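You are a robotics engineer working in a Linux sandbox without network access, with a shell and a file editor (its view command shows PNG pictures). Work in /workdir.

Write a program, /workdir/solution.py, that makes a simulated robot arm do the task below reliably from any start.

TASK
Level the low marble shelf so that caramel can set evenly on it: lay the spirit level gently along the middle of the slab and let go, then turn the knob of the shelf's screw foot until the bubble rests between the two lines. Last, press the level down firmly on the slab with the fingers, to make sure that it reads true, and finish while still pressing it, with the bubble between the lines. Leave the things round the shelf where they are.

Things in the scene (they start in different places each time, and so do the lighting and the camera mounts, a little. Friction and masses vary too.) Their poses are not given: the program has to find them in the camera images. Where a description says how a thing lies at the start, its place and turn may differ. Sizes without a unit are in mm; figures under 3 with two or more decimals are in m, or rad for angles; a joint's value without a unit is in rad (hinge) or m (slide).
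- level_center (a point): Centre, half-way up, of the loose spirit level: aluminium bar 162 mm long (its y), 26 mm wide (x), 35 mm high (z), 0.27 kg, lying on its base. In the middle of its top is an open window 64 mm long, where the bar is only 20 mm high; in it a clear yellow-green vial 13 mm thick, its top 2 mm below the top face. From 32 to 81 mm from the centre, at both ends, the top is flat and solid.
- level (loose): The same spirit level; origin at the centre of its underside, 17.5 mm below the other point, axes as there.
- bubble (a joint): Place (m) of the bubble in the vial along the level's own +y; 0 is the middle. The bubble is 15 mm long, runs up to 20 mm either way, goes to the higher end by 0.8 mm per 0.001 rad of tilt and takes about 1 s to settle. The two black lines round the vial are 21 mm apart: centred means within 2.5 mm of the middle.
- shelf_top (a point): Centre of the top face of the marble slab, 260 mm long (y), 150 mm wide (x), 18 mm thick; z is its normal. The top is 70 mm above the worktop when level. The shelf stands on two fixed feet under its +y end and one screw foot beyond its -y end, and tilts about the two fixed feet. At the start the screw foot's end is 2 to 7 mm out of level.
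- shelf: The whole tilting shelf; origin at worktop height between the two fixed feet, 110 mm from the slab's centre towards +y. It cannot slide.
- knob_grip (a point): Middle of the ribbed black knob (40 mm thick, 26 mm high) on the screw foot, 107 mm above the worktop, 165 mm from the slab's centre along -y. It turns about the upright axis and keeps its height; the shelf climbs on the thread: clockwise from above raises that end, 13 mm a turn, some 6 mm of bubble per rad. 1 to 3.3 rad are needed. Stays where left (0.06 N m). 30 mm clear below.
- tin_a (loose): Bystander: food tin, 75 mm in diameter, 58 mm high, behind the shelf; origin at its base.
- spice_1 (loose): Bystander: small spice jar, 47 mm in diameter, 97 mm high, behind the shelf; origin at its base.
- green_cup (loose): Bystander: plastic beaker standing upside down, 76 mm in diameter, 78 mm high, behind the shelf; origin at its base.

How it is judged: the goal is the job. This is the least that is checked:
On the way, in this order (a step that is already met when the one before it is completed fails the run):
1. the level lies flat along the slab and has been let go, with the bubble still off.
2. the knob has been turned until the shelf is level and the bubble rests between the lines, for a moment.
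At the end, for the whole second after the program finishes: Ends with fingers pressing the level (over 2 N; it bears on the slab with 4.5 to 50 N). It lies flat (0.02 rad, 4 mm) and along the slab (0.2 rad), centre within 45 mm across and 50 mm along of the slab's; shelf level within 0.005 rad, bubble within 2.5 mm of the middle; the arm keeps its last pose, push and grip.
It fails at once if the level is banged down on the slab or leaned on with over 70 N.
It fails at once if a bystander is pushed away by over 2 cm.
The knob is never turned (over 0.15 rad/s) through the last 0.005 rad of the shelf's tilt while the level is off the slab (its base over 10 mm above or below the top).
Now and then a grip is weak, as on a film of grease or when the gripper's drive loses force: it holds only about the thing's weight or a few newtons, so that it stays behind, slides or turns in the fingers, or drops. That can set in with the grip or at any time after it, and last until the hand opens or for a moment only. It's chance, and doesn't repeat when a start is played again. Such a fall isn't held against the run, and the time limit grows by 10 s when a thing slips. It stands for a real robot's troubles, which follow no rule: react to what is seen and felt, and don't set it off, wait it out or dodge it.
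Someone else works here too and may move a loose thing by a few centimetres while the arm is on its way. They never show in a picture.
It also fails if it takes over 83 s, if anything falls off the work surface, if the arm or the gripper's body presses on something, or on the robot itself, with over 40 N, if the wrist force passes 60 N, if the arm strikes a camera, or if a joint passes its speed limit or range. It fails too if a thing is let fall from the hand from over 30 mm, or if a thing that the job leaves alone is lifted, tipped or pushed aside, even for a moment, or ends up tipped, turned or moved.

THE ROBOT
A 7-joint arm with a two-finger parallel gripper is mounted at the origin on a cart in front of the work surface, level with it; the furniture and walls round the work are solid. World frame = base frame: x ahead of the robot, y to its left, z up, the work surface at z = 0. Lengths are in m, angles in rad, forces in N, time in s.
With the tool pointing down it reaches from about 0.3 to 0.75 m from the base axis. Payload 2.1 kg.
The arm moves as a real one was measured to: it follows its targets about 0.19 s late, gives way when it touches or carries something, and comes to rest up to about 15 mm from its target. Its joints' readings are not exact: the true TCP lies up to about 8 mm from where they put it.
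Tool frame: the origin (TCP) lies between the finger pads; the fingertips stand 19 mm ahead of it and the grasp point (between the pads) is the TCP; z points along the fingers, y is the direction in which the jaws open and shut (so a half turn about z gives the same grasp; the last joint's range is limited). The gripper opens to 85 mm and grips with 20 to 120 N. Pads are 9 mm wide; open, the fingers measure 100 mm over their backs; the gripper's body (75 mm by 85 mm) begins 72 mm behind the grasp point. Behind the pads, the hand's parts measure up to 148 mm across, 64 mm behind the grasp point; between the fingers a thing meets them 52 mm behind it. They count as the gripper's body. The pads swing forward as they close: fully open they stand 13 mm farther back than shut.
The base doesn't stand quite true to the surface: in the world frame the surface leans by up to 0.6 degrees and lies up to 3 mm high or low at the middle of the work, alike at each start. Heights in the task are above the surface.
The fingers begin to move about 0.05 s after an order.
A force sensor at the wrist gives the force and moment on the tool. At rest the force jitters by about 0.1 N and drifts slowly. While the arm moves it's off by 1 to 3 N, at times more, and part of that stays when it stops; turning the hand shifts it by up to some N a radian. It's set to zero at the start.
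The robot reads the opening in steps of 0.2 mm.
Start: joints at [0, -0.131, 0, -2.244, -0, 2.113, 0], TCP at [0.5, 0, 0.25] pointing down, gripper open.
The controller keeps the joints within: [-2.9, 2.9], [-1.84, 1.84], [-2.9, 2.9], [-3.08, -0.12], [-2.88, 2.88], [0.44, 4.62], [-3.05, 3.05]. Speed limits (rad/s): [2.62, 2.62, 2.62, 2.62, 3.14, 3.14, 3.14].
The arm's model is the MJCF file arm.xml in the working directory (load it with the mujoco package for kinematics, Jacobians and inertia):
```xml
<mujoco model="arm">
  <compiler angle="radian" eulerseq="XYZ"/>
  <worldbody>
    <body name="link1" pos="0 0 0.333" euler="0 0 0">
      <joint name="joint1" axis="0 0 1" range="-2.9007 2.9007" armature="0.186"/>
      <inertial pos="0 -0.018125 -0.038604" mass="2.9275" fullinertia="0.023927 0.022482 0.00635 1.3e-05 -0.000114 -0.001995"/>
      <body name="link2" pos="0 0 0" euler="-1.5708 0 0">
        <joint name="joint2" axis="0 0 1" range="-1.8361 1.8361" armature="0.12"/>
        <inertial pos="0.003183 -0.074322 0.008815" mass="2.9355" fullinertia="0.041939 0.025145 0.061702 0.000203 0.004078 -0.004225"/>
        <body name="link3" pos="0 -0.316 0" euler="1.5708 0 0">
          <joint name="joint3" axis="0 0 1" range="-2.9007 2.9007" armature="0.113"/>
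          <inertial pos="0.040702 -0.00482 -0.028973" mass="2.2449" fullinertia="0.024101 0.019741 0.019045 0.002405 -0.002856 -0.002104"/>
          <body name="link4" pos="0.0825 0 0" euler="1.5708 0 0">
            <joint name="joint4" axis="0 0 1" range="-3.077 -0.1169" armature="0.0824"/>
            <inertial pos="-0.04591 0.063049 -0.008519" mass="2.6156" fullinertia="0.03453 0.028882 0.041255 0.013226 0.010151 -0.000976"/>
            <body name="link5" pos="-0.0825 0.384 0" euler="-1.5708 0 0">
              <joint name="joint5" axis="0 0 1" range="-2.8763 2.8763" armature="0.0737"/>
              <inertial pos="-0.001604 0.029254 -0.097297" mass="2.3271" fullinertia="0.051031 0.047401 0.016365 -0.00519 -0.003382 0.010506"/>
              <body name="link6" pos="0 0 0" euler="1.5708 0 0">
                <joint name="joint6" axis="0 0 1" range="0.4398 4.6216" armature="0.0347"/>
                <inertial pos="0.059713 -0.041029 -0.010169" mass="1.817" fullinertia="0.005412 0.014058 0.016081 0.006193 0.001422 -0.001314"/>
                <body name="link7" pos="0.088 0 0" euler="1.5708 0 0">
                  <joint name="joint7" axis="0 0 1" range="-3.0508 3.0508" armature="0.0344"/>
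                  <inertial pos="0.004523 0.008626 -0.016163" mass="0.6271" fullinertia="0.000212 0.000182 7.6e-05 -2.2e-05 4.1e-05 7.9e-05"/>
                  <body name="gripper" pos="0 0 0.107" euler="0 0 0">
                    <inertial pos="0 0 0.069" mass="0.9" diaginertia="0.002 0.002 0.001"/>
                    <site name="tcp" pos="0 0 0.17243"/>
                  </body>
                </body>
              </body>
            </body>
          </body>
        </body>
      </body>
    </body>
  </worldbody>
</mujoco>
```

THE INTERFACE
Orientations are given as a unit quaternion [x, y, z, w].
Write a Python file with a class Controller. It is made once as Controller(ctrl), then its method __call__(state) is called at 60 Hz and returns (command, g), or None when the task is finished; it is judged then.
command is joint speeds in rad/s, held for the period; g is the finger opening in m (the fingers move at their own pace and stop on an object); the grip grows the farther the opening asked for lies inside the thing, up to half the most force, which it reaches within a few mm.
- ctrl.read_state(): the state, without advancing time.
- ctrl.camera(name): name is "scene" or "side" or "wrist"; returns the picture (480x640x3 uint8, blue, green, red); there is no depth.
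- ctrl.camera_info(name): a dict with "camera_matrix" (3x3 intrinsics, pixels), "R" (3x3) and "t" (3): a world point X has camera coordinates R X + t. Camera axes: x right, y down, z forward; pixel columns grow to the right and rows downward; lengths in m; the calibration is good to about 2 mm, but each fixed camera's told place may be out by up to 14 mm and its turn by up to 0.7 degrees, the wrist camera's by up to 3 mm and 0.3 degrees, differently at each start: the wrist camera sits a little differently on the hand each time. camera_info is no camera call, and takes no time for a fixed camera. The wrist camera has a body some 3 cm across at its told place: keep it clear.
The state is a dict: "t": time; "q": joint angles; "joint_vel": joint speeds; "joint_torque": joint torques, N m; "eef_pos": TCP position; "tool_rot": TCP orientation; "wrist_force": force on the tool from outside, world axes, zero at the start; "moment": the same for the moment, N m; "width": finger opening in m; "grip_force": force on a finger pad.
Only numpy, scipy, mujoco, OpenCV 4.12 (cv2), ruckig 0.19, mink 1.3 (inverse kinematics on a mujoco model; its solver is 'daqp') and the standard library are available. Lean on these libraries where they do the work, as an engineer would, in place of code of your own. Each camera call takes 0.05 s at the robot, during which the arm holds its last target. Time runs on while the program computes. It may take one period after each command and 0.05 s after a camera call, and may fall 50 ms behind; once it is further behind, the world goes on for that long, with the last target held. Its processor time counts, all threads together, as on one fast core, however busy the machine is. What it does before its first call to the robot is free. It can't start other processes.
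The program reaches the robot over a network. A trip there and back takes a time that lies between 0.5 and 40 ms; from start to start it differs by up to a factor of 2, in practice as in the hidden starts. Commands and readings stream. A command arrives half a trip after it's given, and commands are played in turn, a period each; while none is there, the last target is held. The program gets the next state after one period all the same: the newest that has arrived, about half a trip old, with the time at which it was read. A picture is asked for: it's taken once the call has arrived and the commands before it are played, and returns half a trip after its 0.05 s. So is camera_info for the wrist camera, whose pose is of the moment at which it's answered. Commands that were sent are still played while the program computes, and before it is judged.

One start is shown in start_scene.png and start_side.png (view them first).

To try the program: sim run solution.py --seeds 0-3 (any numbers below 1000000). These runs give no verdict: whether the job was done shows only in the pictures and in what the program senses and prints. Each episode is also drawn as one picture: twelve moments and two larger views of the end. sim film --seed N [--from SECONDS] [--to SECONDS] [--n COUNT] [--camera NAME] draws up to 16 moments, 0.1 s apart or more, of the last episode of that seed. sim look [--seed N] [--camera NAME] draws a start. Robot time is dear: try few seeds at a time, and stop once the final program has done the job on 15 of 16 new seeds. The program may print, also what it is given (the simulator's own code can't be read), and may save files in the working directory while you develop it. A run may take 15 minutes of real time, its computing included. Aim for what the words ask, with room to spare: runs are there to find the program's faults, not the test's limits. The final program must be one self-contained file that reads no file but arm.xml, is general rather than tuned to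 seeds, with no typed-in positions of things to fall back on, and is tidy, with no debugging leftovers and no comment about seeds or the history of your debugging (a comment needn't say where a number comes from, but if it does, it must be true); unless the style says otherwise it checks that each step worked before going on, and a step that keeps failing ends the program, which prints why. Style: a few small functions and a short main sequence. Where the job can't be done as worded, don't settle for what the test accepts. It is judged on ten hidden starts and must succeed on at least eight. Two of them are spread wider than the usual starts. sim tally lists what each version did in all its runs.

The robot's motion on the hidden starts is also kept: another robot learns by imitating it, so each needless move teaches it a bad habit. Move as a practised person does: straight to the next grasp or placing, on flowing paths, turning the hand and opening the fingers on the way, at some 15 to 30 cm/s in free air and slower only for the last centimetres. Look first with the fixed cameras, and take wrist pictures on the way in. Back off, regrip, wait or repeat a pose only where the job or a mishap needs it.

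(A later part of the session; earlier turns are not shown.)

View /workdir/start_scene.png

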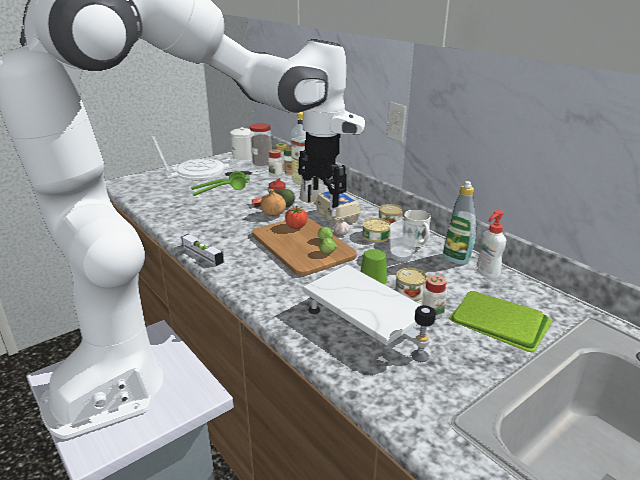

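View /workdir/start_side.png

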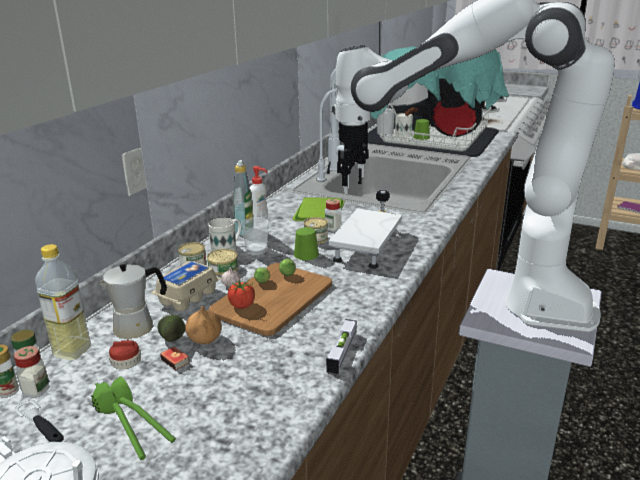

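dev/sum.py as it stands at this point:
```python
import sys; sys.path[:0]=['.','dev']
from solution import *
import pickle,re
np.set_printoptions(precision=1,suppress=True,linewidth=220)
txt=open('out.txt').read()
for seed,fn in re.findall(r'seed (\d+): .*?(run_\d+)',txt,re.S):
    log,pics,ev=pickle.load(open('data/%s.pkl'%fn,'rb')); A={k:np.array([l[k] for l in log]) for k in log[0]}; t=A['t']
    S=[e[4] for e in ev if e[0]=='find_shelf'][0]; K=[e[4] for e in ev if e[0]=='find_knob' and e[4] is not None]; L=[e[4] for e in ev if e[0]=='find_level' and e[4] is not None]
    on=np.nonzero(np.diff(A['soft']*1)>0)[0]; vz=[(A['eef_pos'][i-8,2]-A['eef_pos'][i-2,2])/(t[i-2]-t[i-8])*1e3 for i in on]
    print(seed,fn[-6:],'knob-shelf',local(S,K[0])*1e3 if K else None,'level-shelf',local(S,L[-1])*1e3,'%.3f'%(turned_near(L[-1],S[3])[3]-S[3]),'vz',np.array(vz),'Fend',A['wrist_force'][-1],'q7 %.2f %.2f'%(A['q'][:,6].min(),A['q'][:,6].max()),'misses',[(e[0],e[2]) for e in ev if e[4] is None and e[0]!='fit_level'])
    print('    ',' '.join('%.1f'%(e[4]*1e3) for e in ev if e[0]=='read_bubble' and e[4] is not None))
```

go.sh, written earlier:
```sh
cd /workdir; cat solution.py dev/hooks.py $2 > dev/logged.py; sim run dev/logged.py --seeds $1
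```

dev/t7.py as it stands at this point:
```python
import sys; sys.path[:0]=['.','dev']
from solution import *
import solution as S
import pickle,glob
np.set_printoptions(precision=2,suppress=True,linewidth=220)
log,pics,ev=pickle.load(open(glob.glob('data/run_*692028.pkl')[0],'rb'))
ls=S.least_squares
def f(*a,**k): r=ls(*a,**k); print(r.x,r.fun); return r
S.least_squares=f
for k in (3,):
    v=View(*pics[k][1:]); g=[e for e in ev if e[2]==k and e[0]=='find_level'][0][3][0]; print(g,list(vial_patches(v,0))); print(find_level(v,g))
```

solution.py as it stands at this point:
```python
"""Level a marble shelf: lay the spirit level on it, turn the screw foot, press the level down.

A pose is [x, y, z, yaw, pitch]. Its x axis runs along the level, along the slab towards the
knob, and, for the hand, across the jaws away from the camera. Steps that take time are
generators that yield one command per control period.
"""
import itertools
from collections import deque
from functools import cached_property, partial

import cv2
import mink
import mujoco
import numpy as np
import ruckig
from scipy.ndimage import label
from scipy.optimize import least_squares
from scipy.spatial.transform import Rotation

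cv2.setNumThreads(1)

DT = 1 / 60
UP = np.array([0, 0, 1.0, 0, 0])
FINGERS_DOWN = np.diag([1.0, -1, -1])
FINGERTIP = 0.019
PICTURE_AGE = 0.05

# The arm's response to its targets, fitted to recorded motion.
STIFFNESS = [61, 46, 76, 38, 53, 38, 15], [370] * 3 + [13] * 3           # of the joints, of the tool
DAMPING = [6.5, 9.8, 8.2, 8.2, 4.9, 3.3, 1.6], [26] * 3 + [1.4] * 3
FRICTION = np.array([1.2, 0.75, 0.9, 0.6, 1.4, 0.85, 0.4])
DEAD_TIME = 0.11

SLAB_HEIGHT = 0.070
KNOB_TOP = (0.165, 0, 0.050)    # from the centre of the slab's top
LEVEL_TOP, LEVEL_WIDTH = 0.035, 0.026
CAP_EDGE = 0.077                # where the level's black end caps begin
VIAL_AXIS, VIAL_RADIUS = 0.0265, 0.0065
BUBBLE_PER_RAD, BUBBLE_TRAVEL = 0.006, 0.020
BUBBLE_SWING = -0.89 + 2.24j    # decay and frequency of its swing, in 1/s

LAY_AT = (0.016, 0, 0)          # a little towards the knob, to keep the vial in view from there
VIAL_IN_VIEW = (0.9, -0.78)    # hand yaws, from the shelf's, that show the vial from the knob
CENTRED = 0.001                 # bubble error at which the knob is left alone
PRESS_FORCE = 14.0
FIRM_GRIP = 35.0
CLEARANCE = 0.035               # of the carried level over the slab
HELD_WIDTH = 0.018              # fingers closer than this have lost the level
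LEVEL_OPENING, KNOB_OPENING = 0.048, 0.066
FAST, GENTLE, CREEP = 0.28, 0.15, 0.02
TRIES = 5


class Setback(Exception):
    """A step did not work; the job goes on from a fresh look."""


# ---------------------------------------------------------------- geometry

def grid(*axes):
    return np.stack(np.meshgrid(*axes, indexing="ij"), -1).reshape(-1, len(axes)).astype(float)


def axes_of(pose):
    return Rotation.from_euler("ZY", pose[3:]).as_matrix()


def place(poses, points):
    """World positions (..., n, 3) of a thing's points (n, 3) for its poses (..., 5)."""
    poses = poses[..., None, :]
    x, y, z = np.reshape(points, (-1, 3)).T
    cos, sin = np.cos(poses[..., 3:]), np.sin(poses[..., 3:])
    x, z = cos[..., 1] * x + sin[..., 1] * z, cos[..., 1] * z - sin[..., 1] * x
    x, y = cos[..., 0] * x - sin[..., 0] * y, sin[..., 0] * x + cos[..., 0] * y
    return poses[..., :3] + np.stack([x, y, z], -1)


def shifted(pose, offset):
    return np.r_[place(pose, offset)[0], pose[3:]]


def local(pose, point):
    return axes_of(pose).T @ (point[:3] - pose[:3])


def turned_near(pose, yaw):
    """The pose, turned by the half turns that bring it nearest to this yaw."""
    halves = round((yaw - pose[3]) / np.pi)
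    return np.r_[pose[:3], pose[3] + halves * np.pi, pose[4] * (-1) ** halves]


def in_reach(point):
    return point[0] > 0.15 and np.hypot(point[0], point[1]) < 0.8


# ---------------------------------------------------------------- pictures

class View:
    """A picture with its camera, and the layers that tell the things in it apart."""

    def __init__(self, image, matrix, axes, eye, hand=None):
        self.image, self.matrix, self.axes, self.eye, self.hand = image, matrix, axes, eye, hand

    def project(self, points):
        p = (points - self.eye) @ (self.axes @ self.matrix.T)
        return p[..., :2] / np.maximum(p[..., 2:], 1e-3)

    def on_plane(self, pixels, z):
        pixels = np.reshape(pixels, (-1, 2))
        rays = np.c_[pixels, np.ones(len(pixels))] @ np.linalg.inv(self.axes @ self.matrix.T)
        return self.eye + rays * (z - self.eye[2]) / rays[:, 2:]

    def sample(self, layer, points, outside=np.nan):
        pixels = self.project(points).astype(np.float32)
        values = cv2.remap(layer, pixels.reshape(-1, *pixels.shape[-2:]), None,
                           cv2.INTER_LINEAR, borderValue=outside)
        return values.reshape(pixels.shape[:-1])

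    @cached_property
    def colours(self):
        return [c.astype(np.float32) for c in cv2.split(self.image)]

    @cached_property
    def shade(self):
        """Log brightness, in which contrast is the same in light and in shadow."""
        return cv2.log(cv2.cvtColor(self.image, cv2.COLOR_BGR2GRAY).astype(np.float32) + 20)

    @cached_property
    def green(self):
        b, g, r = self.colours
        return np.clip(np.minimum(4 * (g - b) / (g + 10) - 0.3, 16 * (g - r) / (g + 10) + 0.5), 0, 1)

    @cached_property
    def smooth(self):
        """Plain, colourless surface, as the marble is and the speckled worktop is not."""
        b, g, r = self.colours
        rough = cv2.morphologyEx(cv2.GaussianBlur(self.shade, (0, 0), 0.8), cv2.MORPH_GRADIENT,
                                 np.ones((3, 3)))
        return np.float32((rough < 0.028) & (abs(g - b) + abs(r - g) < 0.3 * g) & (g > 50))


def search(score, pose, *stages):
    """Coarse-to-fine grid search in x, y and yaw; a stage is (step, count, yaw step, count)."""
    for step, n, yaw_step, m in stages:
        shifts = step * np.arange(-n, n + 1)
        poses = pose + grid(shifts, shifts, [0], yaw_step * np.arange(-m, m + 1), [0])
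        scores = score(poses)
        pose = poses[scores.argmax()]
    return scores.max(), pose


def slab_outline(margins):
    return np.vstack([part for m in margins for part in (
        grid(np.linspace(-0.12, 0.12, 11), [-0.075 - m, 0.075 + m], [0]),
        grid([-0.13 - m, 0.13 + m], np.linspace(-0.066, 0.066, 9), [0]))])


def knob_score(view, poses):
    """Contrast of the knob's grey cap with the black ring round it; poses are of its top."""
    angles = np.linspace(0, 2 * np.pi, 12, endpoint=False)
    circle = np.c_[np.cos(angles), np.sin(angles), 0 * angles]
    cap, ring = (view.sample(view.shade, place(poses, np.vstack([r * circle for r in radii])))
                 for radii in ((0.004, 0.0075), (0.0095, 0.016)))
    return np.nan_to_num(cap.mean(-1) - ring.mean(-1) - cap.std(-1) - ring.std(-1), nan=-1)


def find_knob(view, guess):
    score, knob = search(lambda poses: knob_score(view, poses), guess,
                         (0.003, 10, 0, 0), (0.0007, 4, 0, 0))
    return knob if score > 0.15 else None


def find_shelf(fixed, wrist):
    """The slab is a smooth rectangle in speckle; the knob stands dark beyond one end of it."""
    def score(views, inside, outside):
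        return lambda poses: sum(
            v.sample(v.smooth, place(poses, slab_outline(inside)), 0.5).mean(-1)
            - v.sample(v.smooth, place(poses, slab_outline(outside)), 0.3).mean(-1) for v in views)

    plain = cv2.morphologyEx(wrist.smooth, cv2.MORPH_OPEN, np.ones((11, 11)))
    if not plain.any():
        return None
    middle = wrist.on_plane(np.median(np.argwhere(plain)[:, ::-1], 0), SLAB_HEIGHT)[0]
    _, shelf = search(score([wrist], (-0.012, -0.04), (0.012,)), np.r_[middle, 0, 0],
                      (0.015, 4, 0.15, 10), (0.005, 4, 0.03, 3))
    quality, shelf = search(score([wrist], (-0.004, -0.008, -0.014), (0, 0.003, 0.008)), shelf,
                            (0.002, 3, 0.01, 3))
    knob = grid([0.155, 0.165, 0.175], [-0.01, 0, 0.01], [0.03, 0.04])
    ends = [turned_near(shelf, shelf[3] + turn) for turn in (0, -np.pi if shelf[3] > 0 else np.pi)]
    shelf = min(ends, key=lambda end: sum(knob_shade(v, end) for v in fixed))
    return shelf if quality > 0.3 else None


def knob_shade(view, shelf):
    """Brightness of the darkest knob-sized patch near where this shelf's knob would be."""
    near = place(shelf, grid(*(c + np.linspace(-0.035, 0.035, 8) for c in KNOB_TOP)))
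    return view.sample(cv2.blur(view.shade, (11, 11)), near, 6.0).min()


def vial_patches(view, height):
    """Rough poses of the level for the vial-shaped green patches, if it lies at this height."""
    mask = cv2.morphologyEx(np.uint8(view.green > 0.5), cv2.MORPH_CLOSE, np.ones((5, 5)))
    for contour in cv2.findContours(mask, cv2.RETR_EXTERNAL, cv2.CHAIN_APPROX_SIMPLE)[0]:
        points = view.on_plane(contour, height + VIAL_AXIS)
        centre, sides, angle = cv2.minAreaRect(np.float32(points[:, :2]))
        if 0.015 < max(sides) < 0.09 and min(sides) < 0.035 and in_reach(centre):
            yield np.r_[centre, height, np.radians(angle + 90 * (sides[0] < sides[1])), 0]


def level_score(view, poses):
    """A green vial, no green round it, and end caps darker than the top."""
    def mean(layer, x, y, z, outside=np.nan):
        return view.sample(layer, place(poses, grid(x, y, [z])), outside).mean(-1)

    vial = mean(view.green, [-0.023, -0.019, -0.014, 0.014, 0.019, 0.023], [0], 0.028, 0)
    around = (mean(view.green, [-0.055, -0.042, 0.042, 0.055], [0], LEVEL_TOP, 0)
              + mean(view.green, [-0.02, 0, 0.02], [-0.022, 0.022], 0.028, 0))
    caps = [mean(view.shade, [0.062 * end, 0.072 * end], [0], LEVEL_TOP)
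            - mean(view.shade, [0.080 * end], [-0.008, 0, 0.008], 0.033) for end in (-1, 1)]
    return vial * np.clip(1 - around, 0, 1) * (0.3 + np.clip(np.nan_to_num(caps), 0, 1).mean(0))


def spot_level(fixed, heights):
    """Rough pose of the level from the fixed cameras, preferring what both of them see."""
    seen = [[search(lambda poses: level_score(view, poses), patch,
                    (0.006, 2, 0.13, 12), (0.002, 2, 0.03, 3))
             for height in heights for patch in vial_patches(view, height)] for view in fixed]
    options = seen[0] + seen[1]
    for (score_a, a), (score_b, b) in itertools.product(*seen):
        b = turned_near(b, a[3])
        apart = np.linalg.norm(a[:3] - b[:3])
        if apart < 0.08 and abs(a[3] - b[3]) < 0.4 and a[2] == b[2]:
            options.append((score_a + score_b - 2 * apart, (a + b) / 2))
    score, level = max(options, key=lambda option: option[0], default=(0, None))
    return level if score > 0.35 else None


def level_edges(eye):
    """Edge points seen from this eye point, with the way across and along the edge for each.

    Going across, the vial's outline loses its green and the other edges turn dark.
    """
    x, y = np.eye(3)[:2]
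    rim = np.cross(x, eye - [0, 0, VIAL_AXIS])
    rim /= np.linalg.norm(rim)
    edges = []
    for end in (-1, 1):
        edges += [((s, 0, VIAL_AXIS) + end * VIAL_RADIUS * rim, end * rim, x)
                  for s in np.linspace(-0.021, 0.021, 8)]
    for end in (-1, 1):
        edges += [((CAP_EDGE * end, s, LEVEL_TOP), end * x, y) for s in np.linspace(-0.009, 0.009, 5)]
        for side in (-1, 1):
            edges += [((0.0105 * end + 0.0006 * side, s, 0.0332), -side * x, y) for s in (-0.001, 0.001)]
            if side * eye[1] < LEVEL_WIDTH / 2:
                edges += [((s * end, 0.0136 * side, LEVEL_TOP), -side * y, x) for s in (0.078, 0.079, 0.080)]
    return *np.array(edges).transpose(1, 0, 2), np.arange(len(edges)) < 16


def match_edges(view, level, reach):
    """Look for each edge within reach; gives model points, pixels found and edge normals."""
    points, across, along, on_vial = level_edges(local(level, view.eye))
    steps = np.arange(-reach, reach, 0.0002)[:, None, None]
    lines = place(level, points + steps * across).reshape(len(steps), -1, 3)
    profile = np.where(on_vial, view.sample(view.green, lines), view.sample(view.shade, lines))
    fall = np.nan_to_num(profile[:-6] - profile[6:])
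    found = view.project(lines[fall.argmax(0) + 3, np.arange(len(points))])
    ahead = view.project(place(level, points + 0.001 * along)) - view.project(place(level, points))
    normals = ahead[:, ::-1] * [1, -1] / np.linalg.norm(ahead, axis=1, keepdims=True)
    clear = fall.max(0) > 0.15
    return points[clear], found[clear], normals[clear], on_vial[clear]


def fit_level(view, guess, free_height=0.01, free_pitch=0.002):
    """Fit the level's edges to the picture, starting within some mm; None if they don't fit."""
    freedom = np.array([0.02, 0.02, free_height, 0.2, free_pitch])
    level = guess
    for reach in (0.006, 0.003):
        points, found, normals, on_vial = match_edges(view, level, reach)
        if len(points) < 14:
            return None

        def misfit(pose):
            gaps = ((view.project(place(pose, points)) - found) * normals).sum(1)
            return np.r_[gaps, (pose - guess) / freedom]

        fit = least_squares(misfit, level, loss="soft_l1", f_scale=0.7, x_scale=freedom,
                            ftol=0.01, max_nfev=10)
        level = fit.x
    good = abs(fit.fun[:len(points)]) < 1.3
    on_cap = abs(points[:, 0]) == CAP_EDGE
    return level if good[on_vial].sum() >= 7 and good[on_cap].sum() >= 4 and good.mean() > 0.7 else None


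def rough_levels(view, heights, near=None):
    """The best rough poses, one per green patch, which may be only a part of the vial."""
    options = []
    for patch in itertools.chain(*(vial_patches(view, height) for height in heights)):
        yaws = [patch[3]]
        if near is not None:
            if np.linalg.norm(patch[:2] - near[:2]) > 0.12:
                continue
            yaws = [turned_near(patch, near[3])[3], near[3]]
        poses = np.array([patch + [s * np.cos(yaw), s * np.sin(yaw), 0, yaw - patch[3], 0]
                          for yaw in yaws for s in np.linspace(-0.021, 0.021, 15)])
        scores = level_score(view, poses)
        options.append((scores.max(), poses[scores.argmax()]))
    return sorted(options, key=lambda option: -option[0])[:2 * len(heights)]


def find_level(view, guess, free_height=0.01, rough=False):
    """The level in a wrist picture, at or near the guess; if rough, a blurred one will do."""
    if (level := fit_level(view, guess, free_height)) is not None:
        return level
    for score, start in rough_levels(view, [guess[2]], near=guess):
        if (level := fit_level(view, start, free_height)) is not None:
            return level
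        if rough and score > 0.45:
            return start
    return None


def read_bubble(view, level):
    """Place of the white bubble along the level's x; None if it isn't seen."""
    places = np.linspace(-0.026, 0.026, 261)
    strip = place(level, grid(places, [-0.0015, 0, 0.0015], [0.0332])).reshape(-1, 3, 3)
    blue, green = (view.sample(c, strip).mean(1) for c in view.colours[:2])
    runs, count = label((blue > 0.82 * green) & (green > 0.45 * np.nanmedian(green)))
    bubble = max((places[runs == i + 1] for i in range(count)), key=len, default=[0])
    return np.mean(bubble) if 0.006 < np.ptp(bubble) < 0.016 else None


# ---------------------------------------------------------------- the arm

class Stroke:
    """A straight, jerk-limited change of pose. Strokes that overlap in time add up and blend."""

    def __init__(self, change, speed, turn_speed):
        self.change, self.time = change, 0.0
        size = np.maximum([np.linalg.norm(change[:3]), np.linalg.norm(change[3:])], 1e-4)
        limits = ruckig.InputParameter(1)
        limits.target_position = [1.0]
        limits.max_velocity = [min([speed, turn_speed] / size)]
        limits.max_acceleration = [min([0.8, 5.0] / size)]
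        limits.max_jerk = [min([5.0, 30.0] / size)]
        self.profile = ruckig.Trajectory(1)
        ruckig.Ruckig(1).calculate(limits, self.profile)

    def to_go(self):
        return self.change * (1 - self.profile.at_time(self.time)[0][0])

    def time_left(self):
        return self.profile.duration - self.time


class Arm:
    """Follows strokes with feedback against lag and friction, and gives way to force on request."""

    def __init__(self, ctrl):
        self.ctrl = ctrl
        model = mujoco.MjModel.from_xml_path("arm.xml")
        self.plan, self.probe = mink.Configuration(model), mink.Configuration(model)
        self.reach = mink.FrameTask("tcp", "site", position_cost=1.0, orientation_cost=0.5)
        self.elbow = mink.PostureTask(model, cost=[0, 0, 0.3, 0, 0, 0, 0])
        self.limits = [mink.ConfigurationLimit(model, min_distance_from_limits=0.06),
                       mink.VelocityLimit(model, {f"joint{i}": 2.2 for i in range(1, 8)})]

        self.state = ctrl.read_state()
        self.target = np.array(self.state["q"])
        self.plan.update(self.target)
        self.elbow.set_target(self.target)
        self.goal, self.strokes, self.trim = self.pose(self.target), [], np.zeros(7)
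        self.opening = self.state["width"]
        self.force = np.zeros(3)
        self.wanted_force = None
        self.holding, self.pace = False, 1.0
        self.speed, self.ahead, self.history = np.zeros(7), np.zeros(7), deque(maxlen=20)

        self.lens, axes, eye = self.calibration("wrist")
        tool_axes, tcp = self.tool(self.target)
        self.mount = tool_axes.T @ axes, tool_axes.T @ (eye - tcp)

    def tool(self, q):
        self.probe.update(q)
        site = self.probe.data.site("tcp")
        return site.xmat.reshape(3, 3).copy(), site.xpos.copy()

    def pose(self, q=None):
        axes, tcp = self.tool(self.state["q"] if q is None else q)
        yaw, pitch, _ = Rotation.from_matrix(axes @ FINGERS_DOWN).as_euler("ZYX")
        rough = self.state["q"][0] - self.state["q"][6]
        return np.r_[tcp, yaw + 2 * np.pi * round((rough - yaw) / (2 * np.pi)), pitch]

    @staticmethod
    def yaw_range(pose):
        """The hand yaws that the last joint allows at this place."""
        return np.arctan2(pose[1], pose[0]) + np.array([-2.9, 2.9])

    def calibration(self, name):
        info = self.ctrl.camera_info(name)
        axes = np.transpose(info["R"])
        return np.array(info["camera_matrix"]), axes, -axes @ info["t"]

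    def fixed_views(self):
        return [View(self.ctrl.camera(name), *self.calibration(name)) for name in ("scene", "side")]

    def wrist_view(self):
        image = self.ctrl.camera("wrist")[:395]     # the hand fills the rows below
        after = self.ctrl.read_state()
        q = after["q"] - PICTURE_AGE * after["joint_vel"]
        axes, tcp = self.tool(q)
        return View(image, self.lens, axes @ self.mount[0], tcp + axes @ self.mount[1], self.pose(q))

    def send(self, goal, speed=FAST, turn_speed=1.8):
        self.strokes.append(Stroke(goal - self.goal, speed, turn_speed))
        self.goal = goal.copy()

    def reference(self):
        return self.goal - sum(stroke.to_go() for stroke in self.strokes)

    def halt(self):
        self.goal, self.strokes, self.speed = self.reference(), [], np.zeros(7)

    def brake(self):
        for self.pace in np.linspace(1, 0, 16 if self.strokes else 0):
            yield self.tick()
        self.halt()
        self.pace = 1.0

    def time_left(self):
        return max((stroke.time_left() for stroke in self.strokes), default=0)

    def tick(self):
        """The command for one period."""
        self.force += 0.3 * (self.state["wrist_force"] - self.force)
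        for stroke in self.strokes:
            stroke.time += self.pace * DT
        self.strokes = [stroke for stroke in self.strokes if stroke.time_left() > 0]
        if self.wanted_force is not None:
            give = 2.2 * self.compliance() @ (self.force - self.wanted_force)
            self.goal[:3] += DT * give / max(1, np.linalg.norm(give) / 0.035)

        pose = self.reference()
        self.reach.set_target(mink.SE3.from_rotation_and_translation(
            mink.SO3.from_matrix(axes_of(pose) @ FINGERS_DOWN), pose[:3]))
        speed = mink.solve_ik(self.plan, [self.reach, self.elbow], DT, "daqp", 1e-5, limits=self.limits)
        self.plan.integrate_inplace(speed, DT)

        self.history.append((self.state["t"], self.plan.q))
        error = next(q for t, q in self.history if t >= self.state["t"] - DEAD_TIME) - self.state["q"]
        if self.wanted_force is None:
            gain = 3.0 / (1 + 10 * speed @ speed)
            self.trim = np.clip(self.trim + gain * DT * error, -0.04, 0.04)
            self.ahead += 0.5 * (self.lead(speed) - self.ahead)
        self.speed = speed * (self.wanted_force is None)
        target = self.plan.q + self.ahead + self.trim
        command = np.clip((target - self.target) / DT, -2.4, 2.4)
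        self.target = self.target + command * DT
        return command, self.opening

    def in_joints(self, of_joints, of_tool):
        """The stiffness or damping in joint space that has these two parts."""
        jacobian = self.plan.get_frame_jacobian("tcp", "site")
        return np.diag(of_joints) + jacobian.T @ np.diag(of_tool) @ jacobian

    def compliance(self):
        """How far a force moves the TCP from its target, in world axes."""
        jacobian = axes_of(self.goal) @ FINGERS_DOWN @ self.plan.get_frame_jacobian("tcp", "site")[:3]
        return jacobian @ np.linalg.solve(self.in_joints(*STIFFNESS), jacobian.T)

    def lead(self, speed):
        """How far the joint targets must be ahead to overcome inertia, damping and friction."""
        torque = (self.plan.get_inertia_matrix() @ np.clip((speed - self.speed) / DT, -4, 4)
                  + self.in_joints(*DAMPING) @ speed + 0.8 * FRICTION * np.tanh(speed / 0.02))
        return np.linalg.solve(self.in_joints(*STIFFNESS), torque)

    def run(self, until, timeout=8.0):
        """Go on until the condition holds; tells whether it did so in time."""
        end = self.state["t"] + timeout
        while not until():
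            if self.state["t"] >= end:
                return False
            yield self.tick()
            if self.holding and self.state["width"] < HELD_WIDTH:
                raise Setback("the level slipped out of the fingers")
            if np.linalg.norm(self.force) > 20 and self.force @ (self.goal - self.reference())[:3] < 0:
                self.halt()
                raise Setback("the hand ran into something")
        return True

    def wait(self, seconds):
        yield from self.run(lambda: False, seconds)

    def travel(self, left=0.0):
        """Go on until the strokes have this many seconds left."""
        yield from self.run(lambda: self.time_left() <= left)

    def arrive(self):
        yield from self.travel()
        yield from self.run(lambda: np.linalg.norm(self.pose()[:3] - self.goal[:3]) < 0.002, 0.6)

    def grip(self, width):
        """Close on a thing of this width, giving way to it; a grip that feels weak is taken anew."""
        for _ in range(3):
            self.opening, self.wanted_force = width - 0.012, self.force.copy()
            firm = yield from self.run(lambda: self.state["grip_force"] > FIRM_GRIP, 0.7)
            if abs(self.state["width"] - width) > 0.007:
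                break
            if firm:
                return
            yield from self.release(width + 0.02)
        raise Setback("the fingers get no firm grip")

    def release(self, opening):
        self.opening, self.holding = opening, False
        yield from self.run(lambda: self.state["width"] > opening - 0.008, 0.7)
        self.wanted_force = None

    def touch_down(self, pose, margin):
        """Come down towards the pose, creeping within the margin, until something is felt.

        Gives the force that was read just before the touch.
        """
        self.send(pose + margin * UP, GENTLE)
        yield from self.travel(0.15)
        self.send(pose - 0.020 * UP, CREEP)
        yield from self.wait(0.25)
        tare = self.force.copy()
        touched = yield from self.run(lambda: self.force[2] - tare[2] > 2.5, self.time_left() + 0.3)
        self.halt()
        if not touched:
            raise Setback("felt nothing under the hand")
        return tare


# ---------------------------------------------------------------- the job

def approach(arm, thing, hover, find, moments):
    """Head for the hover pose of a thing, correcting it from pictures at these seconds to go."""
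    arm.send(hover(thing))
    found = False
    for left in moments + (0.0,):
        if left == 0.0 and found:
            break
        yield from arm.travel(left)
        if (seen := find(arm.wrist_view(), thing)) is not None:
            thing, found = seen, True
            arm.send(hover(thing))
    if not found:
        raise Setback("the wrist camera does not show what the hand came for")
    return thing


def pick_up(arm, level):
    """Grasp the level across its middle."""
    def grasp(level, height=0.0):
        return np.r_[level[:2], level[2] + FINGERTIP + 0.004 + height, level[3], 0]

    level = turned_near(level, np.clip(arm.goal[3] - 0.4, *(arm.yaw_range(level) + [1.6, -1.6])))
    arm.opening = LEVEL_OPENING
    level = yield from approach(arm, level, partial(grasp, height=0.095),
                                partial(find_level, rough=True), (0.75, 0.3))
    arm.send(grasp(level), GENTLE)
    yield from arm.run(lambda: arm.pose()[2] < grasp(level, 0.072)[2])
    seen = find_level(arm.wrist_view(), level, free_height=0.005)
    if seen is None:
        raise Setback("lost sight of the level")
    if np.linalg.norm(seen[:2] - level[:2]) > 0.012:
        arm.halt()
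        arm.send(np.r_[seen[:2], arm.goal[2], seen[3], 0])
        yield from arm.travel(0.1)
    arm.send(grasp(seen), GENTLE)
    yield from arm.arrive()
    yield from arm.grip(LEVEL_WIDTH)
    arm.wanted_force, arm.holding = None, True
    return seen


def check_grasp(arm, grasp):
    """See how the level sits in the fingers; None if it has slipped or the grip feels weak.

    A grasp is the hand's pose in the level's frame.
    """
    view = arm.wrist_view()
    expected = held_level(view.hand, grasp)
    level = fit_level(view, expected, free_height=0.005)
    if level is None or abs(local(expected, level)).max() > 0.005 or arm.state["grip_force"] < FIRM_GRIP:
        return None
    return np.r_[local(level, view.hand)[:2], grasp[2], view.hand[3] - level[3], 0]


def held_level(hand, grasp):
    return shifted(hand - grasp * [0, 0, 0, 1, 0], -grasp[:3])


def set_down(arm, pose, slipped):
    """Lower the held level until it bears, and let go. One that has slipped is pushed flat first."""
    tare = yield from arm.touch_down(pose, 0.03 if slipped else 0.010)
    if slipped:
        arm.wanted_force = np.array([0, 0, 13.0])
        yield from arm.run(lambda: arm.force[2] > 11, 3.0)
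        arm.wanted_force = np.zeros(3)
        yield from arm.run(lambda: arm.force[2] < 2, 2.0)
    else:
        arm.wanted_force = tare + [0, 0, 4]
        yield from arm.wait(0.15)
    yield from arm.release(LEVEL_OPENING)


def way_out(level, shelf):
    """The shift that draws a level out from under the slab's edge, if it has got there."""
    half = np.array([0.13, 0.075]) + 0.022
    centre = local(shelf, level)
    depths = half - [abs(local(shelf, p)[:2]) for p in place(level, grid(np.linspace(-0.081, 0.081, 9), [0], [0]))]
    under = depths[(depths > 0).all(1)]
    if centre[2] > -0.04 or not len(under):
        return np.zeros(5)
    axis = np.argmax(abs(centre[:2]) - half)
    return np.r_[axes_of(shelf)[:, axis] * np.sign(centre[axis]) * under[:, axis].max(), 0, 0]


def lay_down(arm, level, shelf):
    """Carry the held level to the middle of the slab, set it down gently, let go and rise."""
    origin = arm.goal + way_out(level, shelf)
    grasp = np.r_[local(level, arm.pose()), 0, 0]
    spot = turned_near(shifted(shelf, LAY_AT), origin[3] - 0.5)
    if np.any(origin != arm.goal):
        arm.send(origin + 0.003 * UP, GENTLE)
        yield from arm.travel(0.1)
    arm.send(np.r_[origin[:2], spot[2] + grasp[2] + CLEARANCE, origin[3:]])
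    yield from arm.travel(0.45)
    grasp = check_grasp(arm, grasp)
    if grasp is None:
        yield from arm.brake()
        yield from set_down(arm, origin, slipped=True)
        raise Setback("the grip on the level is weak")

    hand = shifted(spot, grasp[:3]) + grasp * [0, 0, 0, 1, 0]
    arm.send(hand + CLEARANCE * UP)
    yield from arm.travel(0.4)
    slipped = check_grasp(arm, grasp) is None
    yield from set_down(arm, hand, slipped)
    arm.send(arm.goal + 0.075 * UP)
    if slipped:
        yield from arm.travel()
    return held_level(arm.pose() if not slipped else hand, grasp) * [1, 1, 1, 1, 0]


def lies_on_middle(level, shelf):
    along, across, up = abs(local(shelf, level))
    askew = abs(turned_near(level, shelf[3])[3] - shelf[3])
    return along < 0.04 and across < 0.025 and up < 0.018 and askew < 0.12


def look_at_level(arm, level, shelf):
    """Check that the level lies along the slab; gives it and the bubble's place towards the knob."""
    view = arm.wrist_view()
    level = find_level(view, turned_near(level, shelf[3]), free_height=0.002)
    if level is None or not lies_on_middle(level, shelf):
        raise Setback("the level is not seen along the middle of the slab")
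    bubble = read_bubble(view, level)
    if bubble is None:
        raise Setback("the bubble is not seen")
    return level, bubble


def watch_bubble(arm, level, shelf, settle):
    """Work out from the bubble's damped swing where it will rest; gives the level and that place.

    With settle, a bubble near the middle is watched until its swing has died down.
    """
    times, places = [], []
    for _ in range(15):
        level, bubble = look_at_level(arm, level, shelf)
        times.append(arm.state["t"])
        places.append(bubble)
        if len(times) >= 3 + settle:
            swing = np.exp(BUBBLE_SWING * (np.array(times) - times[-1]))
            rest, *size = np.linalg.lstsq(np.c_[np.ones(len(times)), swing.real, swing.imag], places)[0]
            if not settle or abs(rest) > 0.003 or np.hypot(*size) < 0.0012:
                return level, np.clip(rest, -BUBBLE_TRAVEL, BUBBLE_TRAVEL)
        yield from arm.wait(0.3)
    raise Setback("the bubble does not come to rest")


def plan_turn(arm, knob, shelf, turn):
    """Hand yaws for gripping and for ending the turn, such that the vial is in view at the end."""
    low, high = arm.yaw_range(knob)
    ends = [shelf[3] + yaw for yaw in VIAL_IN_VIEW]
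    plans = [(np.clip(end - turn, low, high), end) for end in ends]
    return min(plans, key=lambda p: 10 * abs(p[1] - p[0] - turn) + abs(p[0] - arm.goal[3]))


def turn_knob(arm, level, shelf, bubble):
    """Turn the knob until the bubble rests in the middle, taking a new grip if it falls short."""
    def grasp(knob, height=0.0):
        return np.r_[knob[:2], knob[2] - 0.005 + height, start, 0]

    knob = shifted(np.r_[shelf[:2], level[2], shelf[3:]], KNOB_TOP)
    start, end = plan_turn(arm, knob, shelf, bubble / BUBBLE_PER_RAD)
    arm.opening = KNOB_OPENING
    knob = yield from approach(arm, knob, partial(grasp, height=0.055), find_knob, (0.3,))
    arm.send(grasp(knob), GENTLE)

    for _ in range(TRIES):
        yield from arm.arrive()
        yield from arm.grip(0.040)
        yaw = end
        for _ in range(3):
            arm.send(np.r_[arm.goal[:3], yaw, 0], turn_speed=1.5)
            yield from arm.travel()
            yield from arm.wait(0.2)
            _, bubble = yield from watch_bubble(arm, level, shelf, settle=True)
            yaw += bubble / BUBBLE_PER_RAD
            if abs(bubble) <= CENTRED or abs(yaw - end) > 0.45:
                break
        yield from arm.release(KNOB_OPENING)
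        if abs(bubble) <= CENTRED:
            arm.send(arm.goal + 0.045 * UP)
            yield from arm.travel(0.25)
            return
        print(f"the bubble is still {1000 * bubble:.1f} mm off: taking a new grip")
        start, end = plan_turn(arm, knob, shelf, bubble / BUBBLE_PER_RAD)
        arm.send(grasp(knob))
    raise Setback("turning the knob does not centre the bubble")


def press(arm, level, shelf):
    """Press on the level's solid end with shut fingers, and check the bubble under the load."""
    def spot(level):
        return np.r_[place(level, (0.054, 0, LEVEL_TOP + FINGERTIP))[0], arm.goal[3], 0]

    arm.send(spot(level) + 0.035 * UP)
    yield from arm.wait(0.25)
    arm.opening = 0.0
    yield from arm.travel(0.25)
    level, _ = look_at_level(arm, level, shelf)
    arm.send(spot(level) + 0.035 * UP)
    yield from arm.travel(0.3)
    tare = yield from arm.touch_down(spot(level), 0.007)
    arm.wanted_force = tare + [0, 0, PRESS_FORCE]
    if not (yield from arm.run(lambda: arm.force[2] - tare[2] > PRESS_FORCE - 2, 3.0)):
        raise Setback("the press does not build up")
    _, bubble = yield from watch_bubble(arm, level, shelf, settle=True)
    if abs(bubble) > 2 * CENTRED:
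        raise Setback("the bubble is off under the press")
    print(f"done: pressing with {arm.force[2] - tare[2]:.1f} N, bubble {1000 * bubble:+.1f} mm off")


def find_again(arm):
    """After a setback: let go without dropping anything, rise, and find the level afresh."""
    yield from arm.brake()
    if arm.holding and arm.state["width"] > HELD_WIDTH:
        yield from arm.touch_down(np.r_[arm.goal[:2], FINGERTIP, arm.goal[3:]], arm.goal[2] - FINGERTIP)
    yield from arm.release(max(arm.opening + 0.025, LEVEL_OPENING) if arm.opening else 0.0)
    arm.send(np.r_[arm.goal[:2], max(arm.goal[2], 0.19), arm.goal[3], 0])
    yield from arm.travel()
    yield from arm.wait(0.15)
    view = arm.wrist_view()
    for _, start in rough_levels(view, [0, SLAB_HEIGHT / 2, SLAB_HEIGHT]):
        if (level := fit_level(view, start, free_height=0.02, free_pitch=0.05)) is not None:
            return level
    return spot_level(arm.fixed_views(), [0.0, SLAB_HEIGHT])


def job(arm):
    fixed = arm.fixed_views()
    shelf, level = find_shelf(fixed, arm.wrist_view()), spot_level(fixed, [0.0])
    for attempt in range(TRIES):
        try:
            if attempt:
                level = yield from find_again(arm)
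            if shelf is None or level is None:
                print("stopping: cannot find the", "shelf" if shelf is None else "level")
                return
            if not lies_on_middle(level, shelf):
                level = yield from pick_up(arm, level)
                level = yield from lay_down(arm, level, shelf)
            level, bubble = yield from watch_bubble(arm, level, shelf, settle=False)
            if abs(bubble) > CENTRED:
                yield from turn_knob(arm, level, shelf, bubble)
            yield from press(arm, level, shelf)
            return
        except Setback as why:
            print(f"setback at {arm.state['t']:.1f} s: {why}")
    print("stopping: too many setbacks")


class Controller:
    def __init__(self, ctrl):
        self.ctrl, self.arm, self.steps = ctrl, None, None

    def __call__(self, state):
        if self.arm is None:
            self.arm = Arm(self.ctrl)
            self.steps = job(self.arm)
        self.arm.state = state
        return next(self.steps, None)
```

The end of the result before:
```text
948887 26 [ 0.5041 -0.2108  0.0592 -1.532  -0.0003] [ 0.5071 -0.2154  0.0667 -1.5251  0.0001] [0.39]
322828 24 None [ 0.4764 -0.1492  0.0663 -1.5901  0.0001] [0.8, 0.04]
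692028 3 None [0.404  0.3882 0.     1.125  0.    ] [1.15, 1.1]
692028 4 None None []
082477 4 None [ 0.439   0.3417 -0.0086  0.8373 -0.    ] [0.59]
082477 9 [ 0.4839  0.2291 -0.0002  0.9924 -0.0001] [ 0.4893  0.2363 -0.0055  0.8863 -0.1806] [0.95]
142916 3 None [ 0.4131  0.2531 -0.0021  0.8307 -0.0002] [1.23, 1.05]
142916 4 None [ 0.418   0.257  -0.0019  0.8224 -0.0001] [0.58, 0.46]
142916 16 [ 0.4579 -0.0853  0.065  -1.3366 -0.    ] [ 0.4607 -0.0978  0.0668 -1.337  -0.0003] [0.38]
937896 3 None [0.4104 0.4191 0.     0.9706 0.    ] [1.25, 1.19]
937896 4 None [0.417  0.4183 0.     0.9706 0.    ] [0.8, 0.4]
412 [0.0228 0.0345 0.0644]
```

```bash
cd /workdir; python - <<'E'
s=open('solution.py').read()
def R(a,b,n=1):
    global s
    assert a in s,a
    s=s.replace(a,b)
R("""    @staticmethod
    def yaw_range(pose):
        \"\"\"The hand yaws that the last joint allows at this place.\"\"\"
        return np.arctan2(pose[1], pose[0]) + np.array([-2.9, 2.9])

""","")
R("def in_reach(point):",'''def yaw_range(pose):
    """The hand yaws that the last joint allows at this place."""
    return np.arctan2(pose[1], pose[0]) + np.array([-2.9, 2.9])


def handy(pose, yaw):
    """The pose or its half turn, whichever the hand can take and is nearer to this yaw."""
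    return turned_near(pose, np.clip(yaw, *(yaw_range(pose) + [np.pi / 2, -np.pi / 2])))


def in_reach(point):''')
R("turned_near(level, np.clip(arm.goal[3] - 0.4, *(arm.yaw_range(level) + [1.6, -1.6])))","handy(level, arm.goal[3] - 0.4)")
R("turned_near(shifted(shelf, LAY_AT), origin[3] - 0.5)","handy(shifted(shelf, LAY_AT), origin[3] - 0.5)")
R("arm.yaw_range(knob)","yaw_range(knob)")
R("""    yield from arm.travel(0.25)
    level, _ = look_at_level(arm, level, shelf)
    arm.send(spot(level) + 0.035 * UP)
    yield from arm.travel(0.3)
""","""    yield from arm.travel(0.35)
    level, _ = look_at_level(arm, level, shelf)
    arm.send(spot(level) + 0.035 * UP)
    yield from arm.travel(0.4)
""")
open('solution.py','w').write(s)
E
cat > dev/slab.py <<'E'
import sys; sys.path[:0]=['.','dev']
from solution import *
import solution as S
import pickle,glob,time,os
np.set_printoptions(precision=3,suppress=True,linewidth=220)
Q=[]; se=S.search
def f(*a): r=se(*a); Q.append(r[0]); return r
S.search=f
for fn in sorted(glob.glob('data/run_*'),key=os.path.getmtime)[3:]:
    log,pics,ev=pickle.load(open(fn,'rb')); F=[View(*p[1:]) for p in pics[:2]]; w=View(*pics[2][1:]); S0=find_shelf(F,w); out=['%.2f'%Q[-1]]
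    out.append('%.2f'%(sum(knob_shade(v,turned_near(S0,S0[3]+np.pi))-knob_shade(v,S0) for v in F)))
    c=w.project(S0[:3])[0]
    for vis in (50,0):
        cut=int(max(0,c-vis)); K=w.matrix.copy(); K[0,2]-=cut; S1=find_shelf(F,View(w.image[:,cut:].copy(),K,w.axes,w.eye)); out.append(None if S1 is None else (S1-S0)[[0,1,3]])
    print(S0[[0,1,3]],*out)
E
python dev/slab.py
rm -f dev/claim_*; echo '[["level",1.85,0.3],["level",0.3,0.06],["level",1.2,0.05],["level",1.4,0.067]]' > dev/faults.json
sh dev/go.sh 22 dev/x2.py | grep -v drawn | tee out.txt;  sh dev/go.sh 23-25 dev/x2.py | grep -v drawn | tee -a out.txt; python dev/sum.py
```

```text
[ 0.48  -0.135 -1.592] 0.90 1.33 [ 0.002 -0.     0.062] [-0.002 -0.003 -0.05 ]
[ 0.425 -0.064 -1.632] 0.64 1.51 [ 0.    -0.006  0.012] [ 0.003 -0.004 -0.01 ]
[ 0.445 -0.126 -1.712] 0.69 0.96 [ 0.001 -0.003 -0.01 ] [ 0.003 -0.004  0.07 ]
[ 0.441 -0.203 -1.672] 0.62 1.03 [ 0.    -0.002  0.   ] None
[ 0.451 -0.187 -1.44 ] 0.62 0.79 [-0.001  0.001  0.   ] [ 0.    -0.003  0.04 ]
[ 0.448 -0.096 -1.48 ] 0.58 0.50 [-0.006 -0.006 -0.01 ] [-0.001 -0.01   0.1  ]
[ 0.499 -0.08  -1.43 ] 0.65 1.32 [ 0.004 -0.001 -0.01 ] [ 0.001 -0.002 -0.04 ]
[ 0.501 -0.098 -1.49 ] 0.83 1.89 [ 0.002 -0.004  0.05 ] [-0.005 -0.006 -0.042]
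[ 0.455 -0.123 -1.552] 0.66 1.22 [ 0.001 -0.004 -0.038] [-0.058  0.058  4.603]
[ 0.566 -0.084 -1.632] 0.78 1.37 [-0.001 -0.002 -0.04 ] None
[ 0.423 -0.091 -1.742] 0.72 0.94 [ 0.006 -0.004  0.08 ] [ 0.004 -0.003  0.04 ]
[ 0.536 -0.115 -1.592] 0.76 1.33 [-0.002 -0.007 -0.05 ] [-0.027 -0.005 -0.31 ]
[ 0.489 -0.11  -1.582] 0.72 1.58 [-0.002 -0.003  0.002] [-0.056  0.053  4.693]
[ 0.457 -0.064 -1.702] 0.68 0.87 [-0.002 -0.001 -0.03 ] [-0.    -0.002  0.01 ]
[ 0.453 -0.084 -1.34 ] 0.76 2.04 [-0.001 -0.003 -0.01 ] [ 0.003 -0.001  0.02 ]
[ 0.6   -0.249 -1.53 ] 0.46 1.47 [ 0.002 -0.001  0.008] [-0.088 -0.002 -0.982]
[ 0.424 -0.164 -1.602] 0.64 0.69 [ 0.001  0.    -0.04 ] [-0.    -0.001  0.   ]
[ 0.517 -0.081 -1.722] 0.70 1.35 [-0.003 -0.005 -0.04 ] [ 0.009 -0.001  0.102]
[ 0.538 -0.24  -1.712] 0.57 1.50 [ 0.    -0.001 -0.01 ] [-0.     0.002  0.01 ]
seed 22: ran (25.57 s, 0.05 s of it while the program computed)
  peaks (forces smoothed over 0.04 s; joint_speed as a share of its limit): {'wrist_N': 14.84, 'joint_speed': 0.5}
  printed:
    FAULT level 1.85 0.3
    setback at 5.6 s: the level slipped out of the fingers
    done: pressing with 14.2 N, bubble -0.1 mm off
    run_20695901292
1 run
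seed 23: ran (22.86 s, 0.33 s of it while the program computed)
  peaks (forces smoothed over 0.04 s; joint_speed as a share of its limit): {'wrist_N': 15.24, 'joint_speed': 0.66}; upsets: ['level was moved 27 mm at 1.0 s']
  printed:
    FAULT level 0.3 0.06
    setback at 4.2 s: the level slipped out of the fingers
    done: pressing with 14.6 N, bubble -0.7 mm off
    run_20814613508
seed 24: ran (22.15 s, 0.11 s of it while the program computed)
  peaks (forces smoothed over 0.04 s; joint_speed as a share of its limit): {'wrist_N': 16.37, 'joint_speed': 0.54}; upsets: ['level was moved 35 mm at 1.0 s']
  printed:
    FAULT level 1.2 0.05
    the bubble is still 5.1 mm off: taking a new grip
    done: pressing with 14.1 N, bubble +0.1 mm off
    run_20819981806
seed 25: ran (21.33 s, 0.12 s of it while the program computed)
  peaks (forces smoothed over 0.04 s; joint_speed as a share of its limit): {'wrist_N': 14.67, 'joint_speed': 0.66}
  printed:
    FAULT level 1.4 0.067
    setback at 4.7 s: the level slipped out of the fingers
    done: pressing with 14.0 N, bubble +0.2 mm off
    run_20820520500
3 run
22 901292 knob-shelf [164.6 -11.3  44. ] level-shelf [19.1  0.9 -5. ] 0.017 vz [82.8 -0.2 23.7  0.1 20.5] Fend [-0.2  1.1 14.4] q7 -0.00 2.07 misses []
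     -2.5 -5.2 -7.8 -2.9 -0.6 0.4 0.3 -0.2 -0.9 -0.8 -0.2 0.4 0.5 -0.0 0.4 -0.0 -0.4 -0.4
23 613508 knob-shelf [169.6 -12.7  49.7] level-shelf [18.2 -0.1 -0.8] 0.023 vz [ 6.3 84.  24.7 95.  23.4] Fend [-3.4 -1.1 14.7] q7 -0.03 1.86 misses []
     1.6 -3.9 -10.0 -1.8 0.6 1.4 1.2 0.4 -0.2 -0.6 -0.4 -0.5 -0.8 -0.8
24 981806 knob-shelf [162.4  -8.2  40. ] level-shelf [15.4 -3.  -4.5] 0.044 vz [11.8 24.9 93.5  6.9  0.5] Fend [-1.1  1.3 16.4] q7 -2.71 0.88 misses []
     -16.3 -13.0 -12.4 5.0 6.5 6.8 6.2 2.7 0.9 -0.3 -0.5 -0.2 0.5 0.5 -0.1 -0.3 -0.3
25 520500 knob-shelf [165.4 -15.1  46.1] level-shelf [15.6 -0.  -3. ] 0.020 vz [ 0.  83.8 25.  94.  17.4] Fend [-1.1  1.1 14.1] q7 -0.30 1.89 misses []
     -10.8 -10.5 -10.8 -0.6 1.5 2.2 1.8 1.1 0.4 0.2 0.5 0.2 -0.0 -0.0
```

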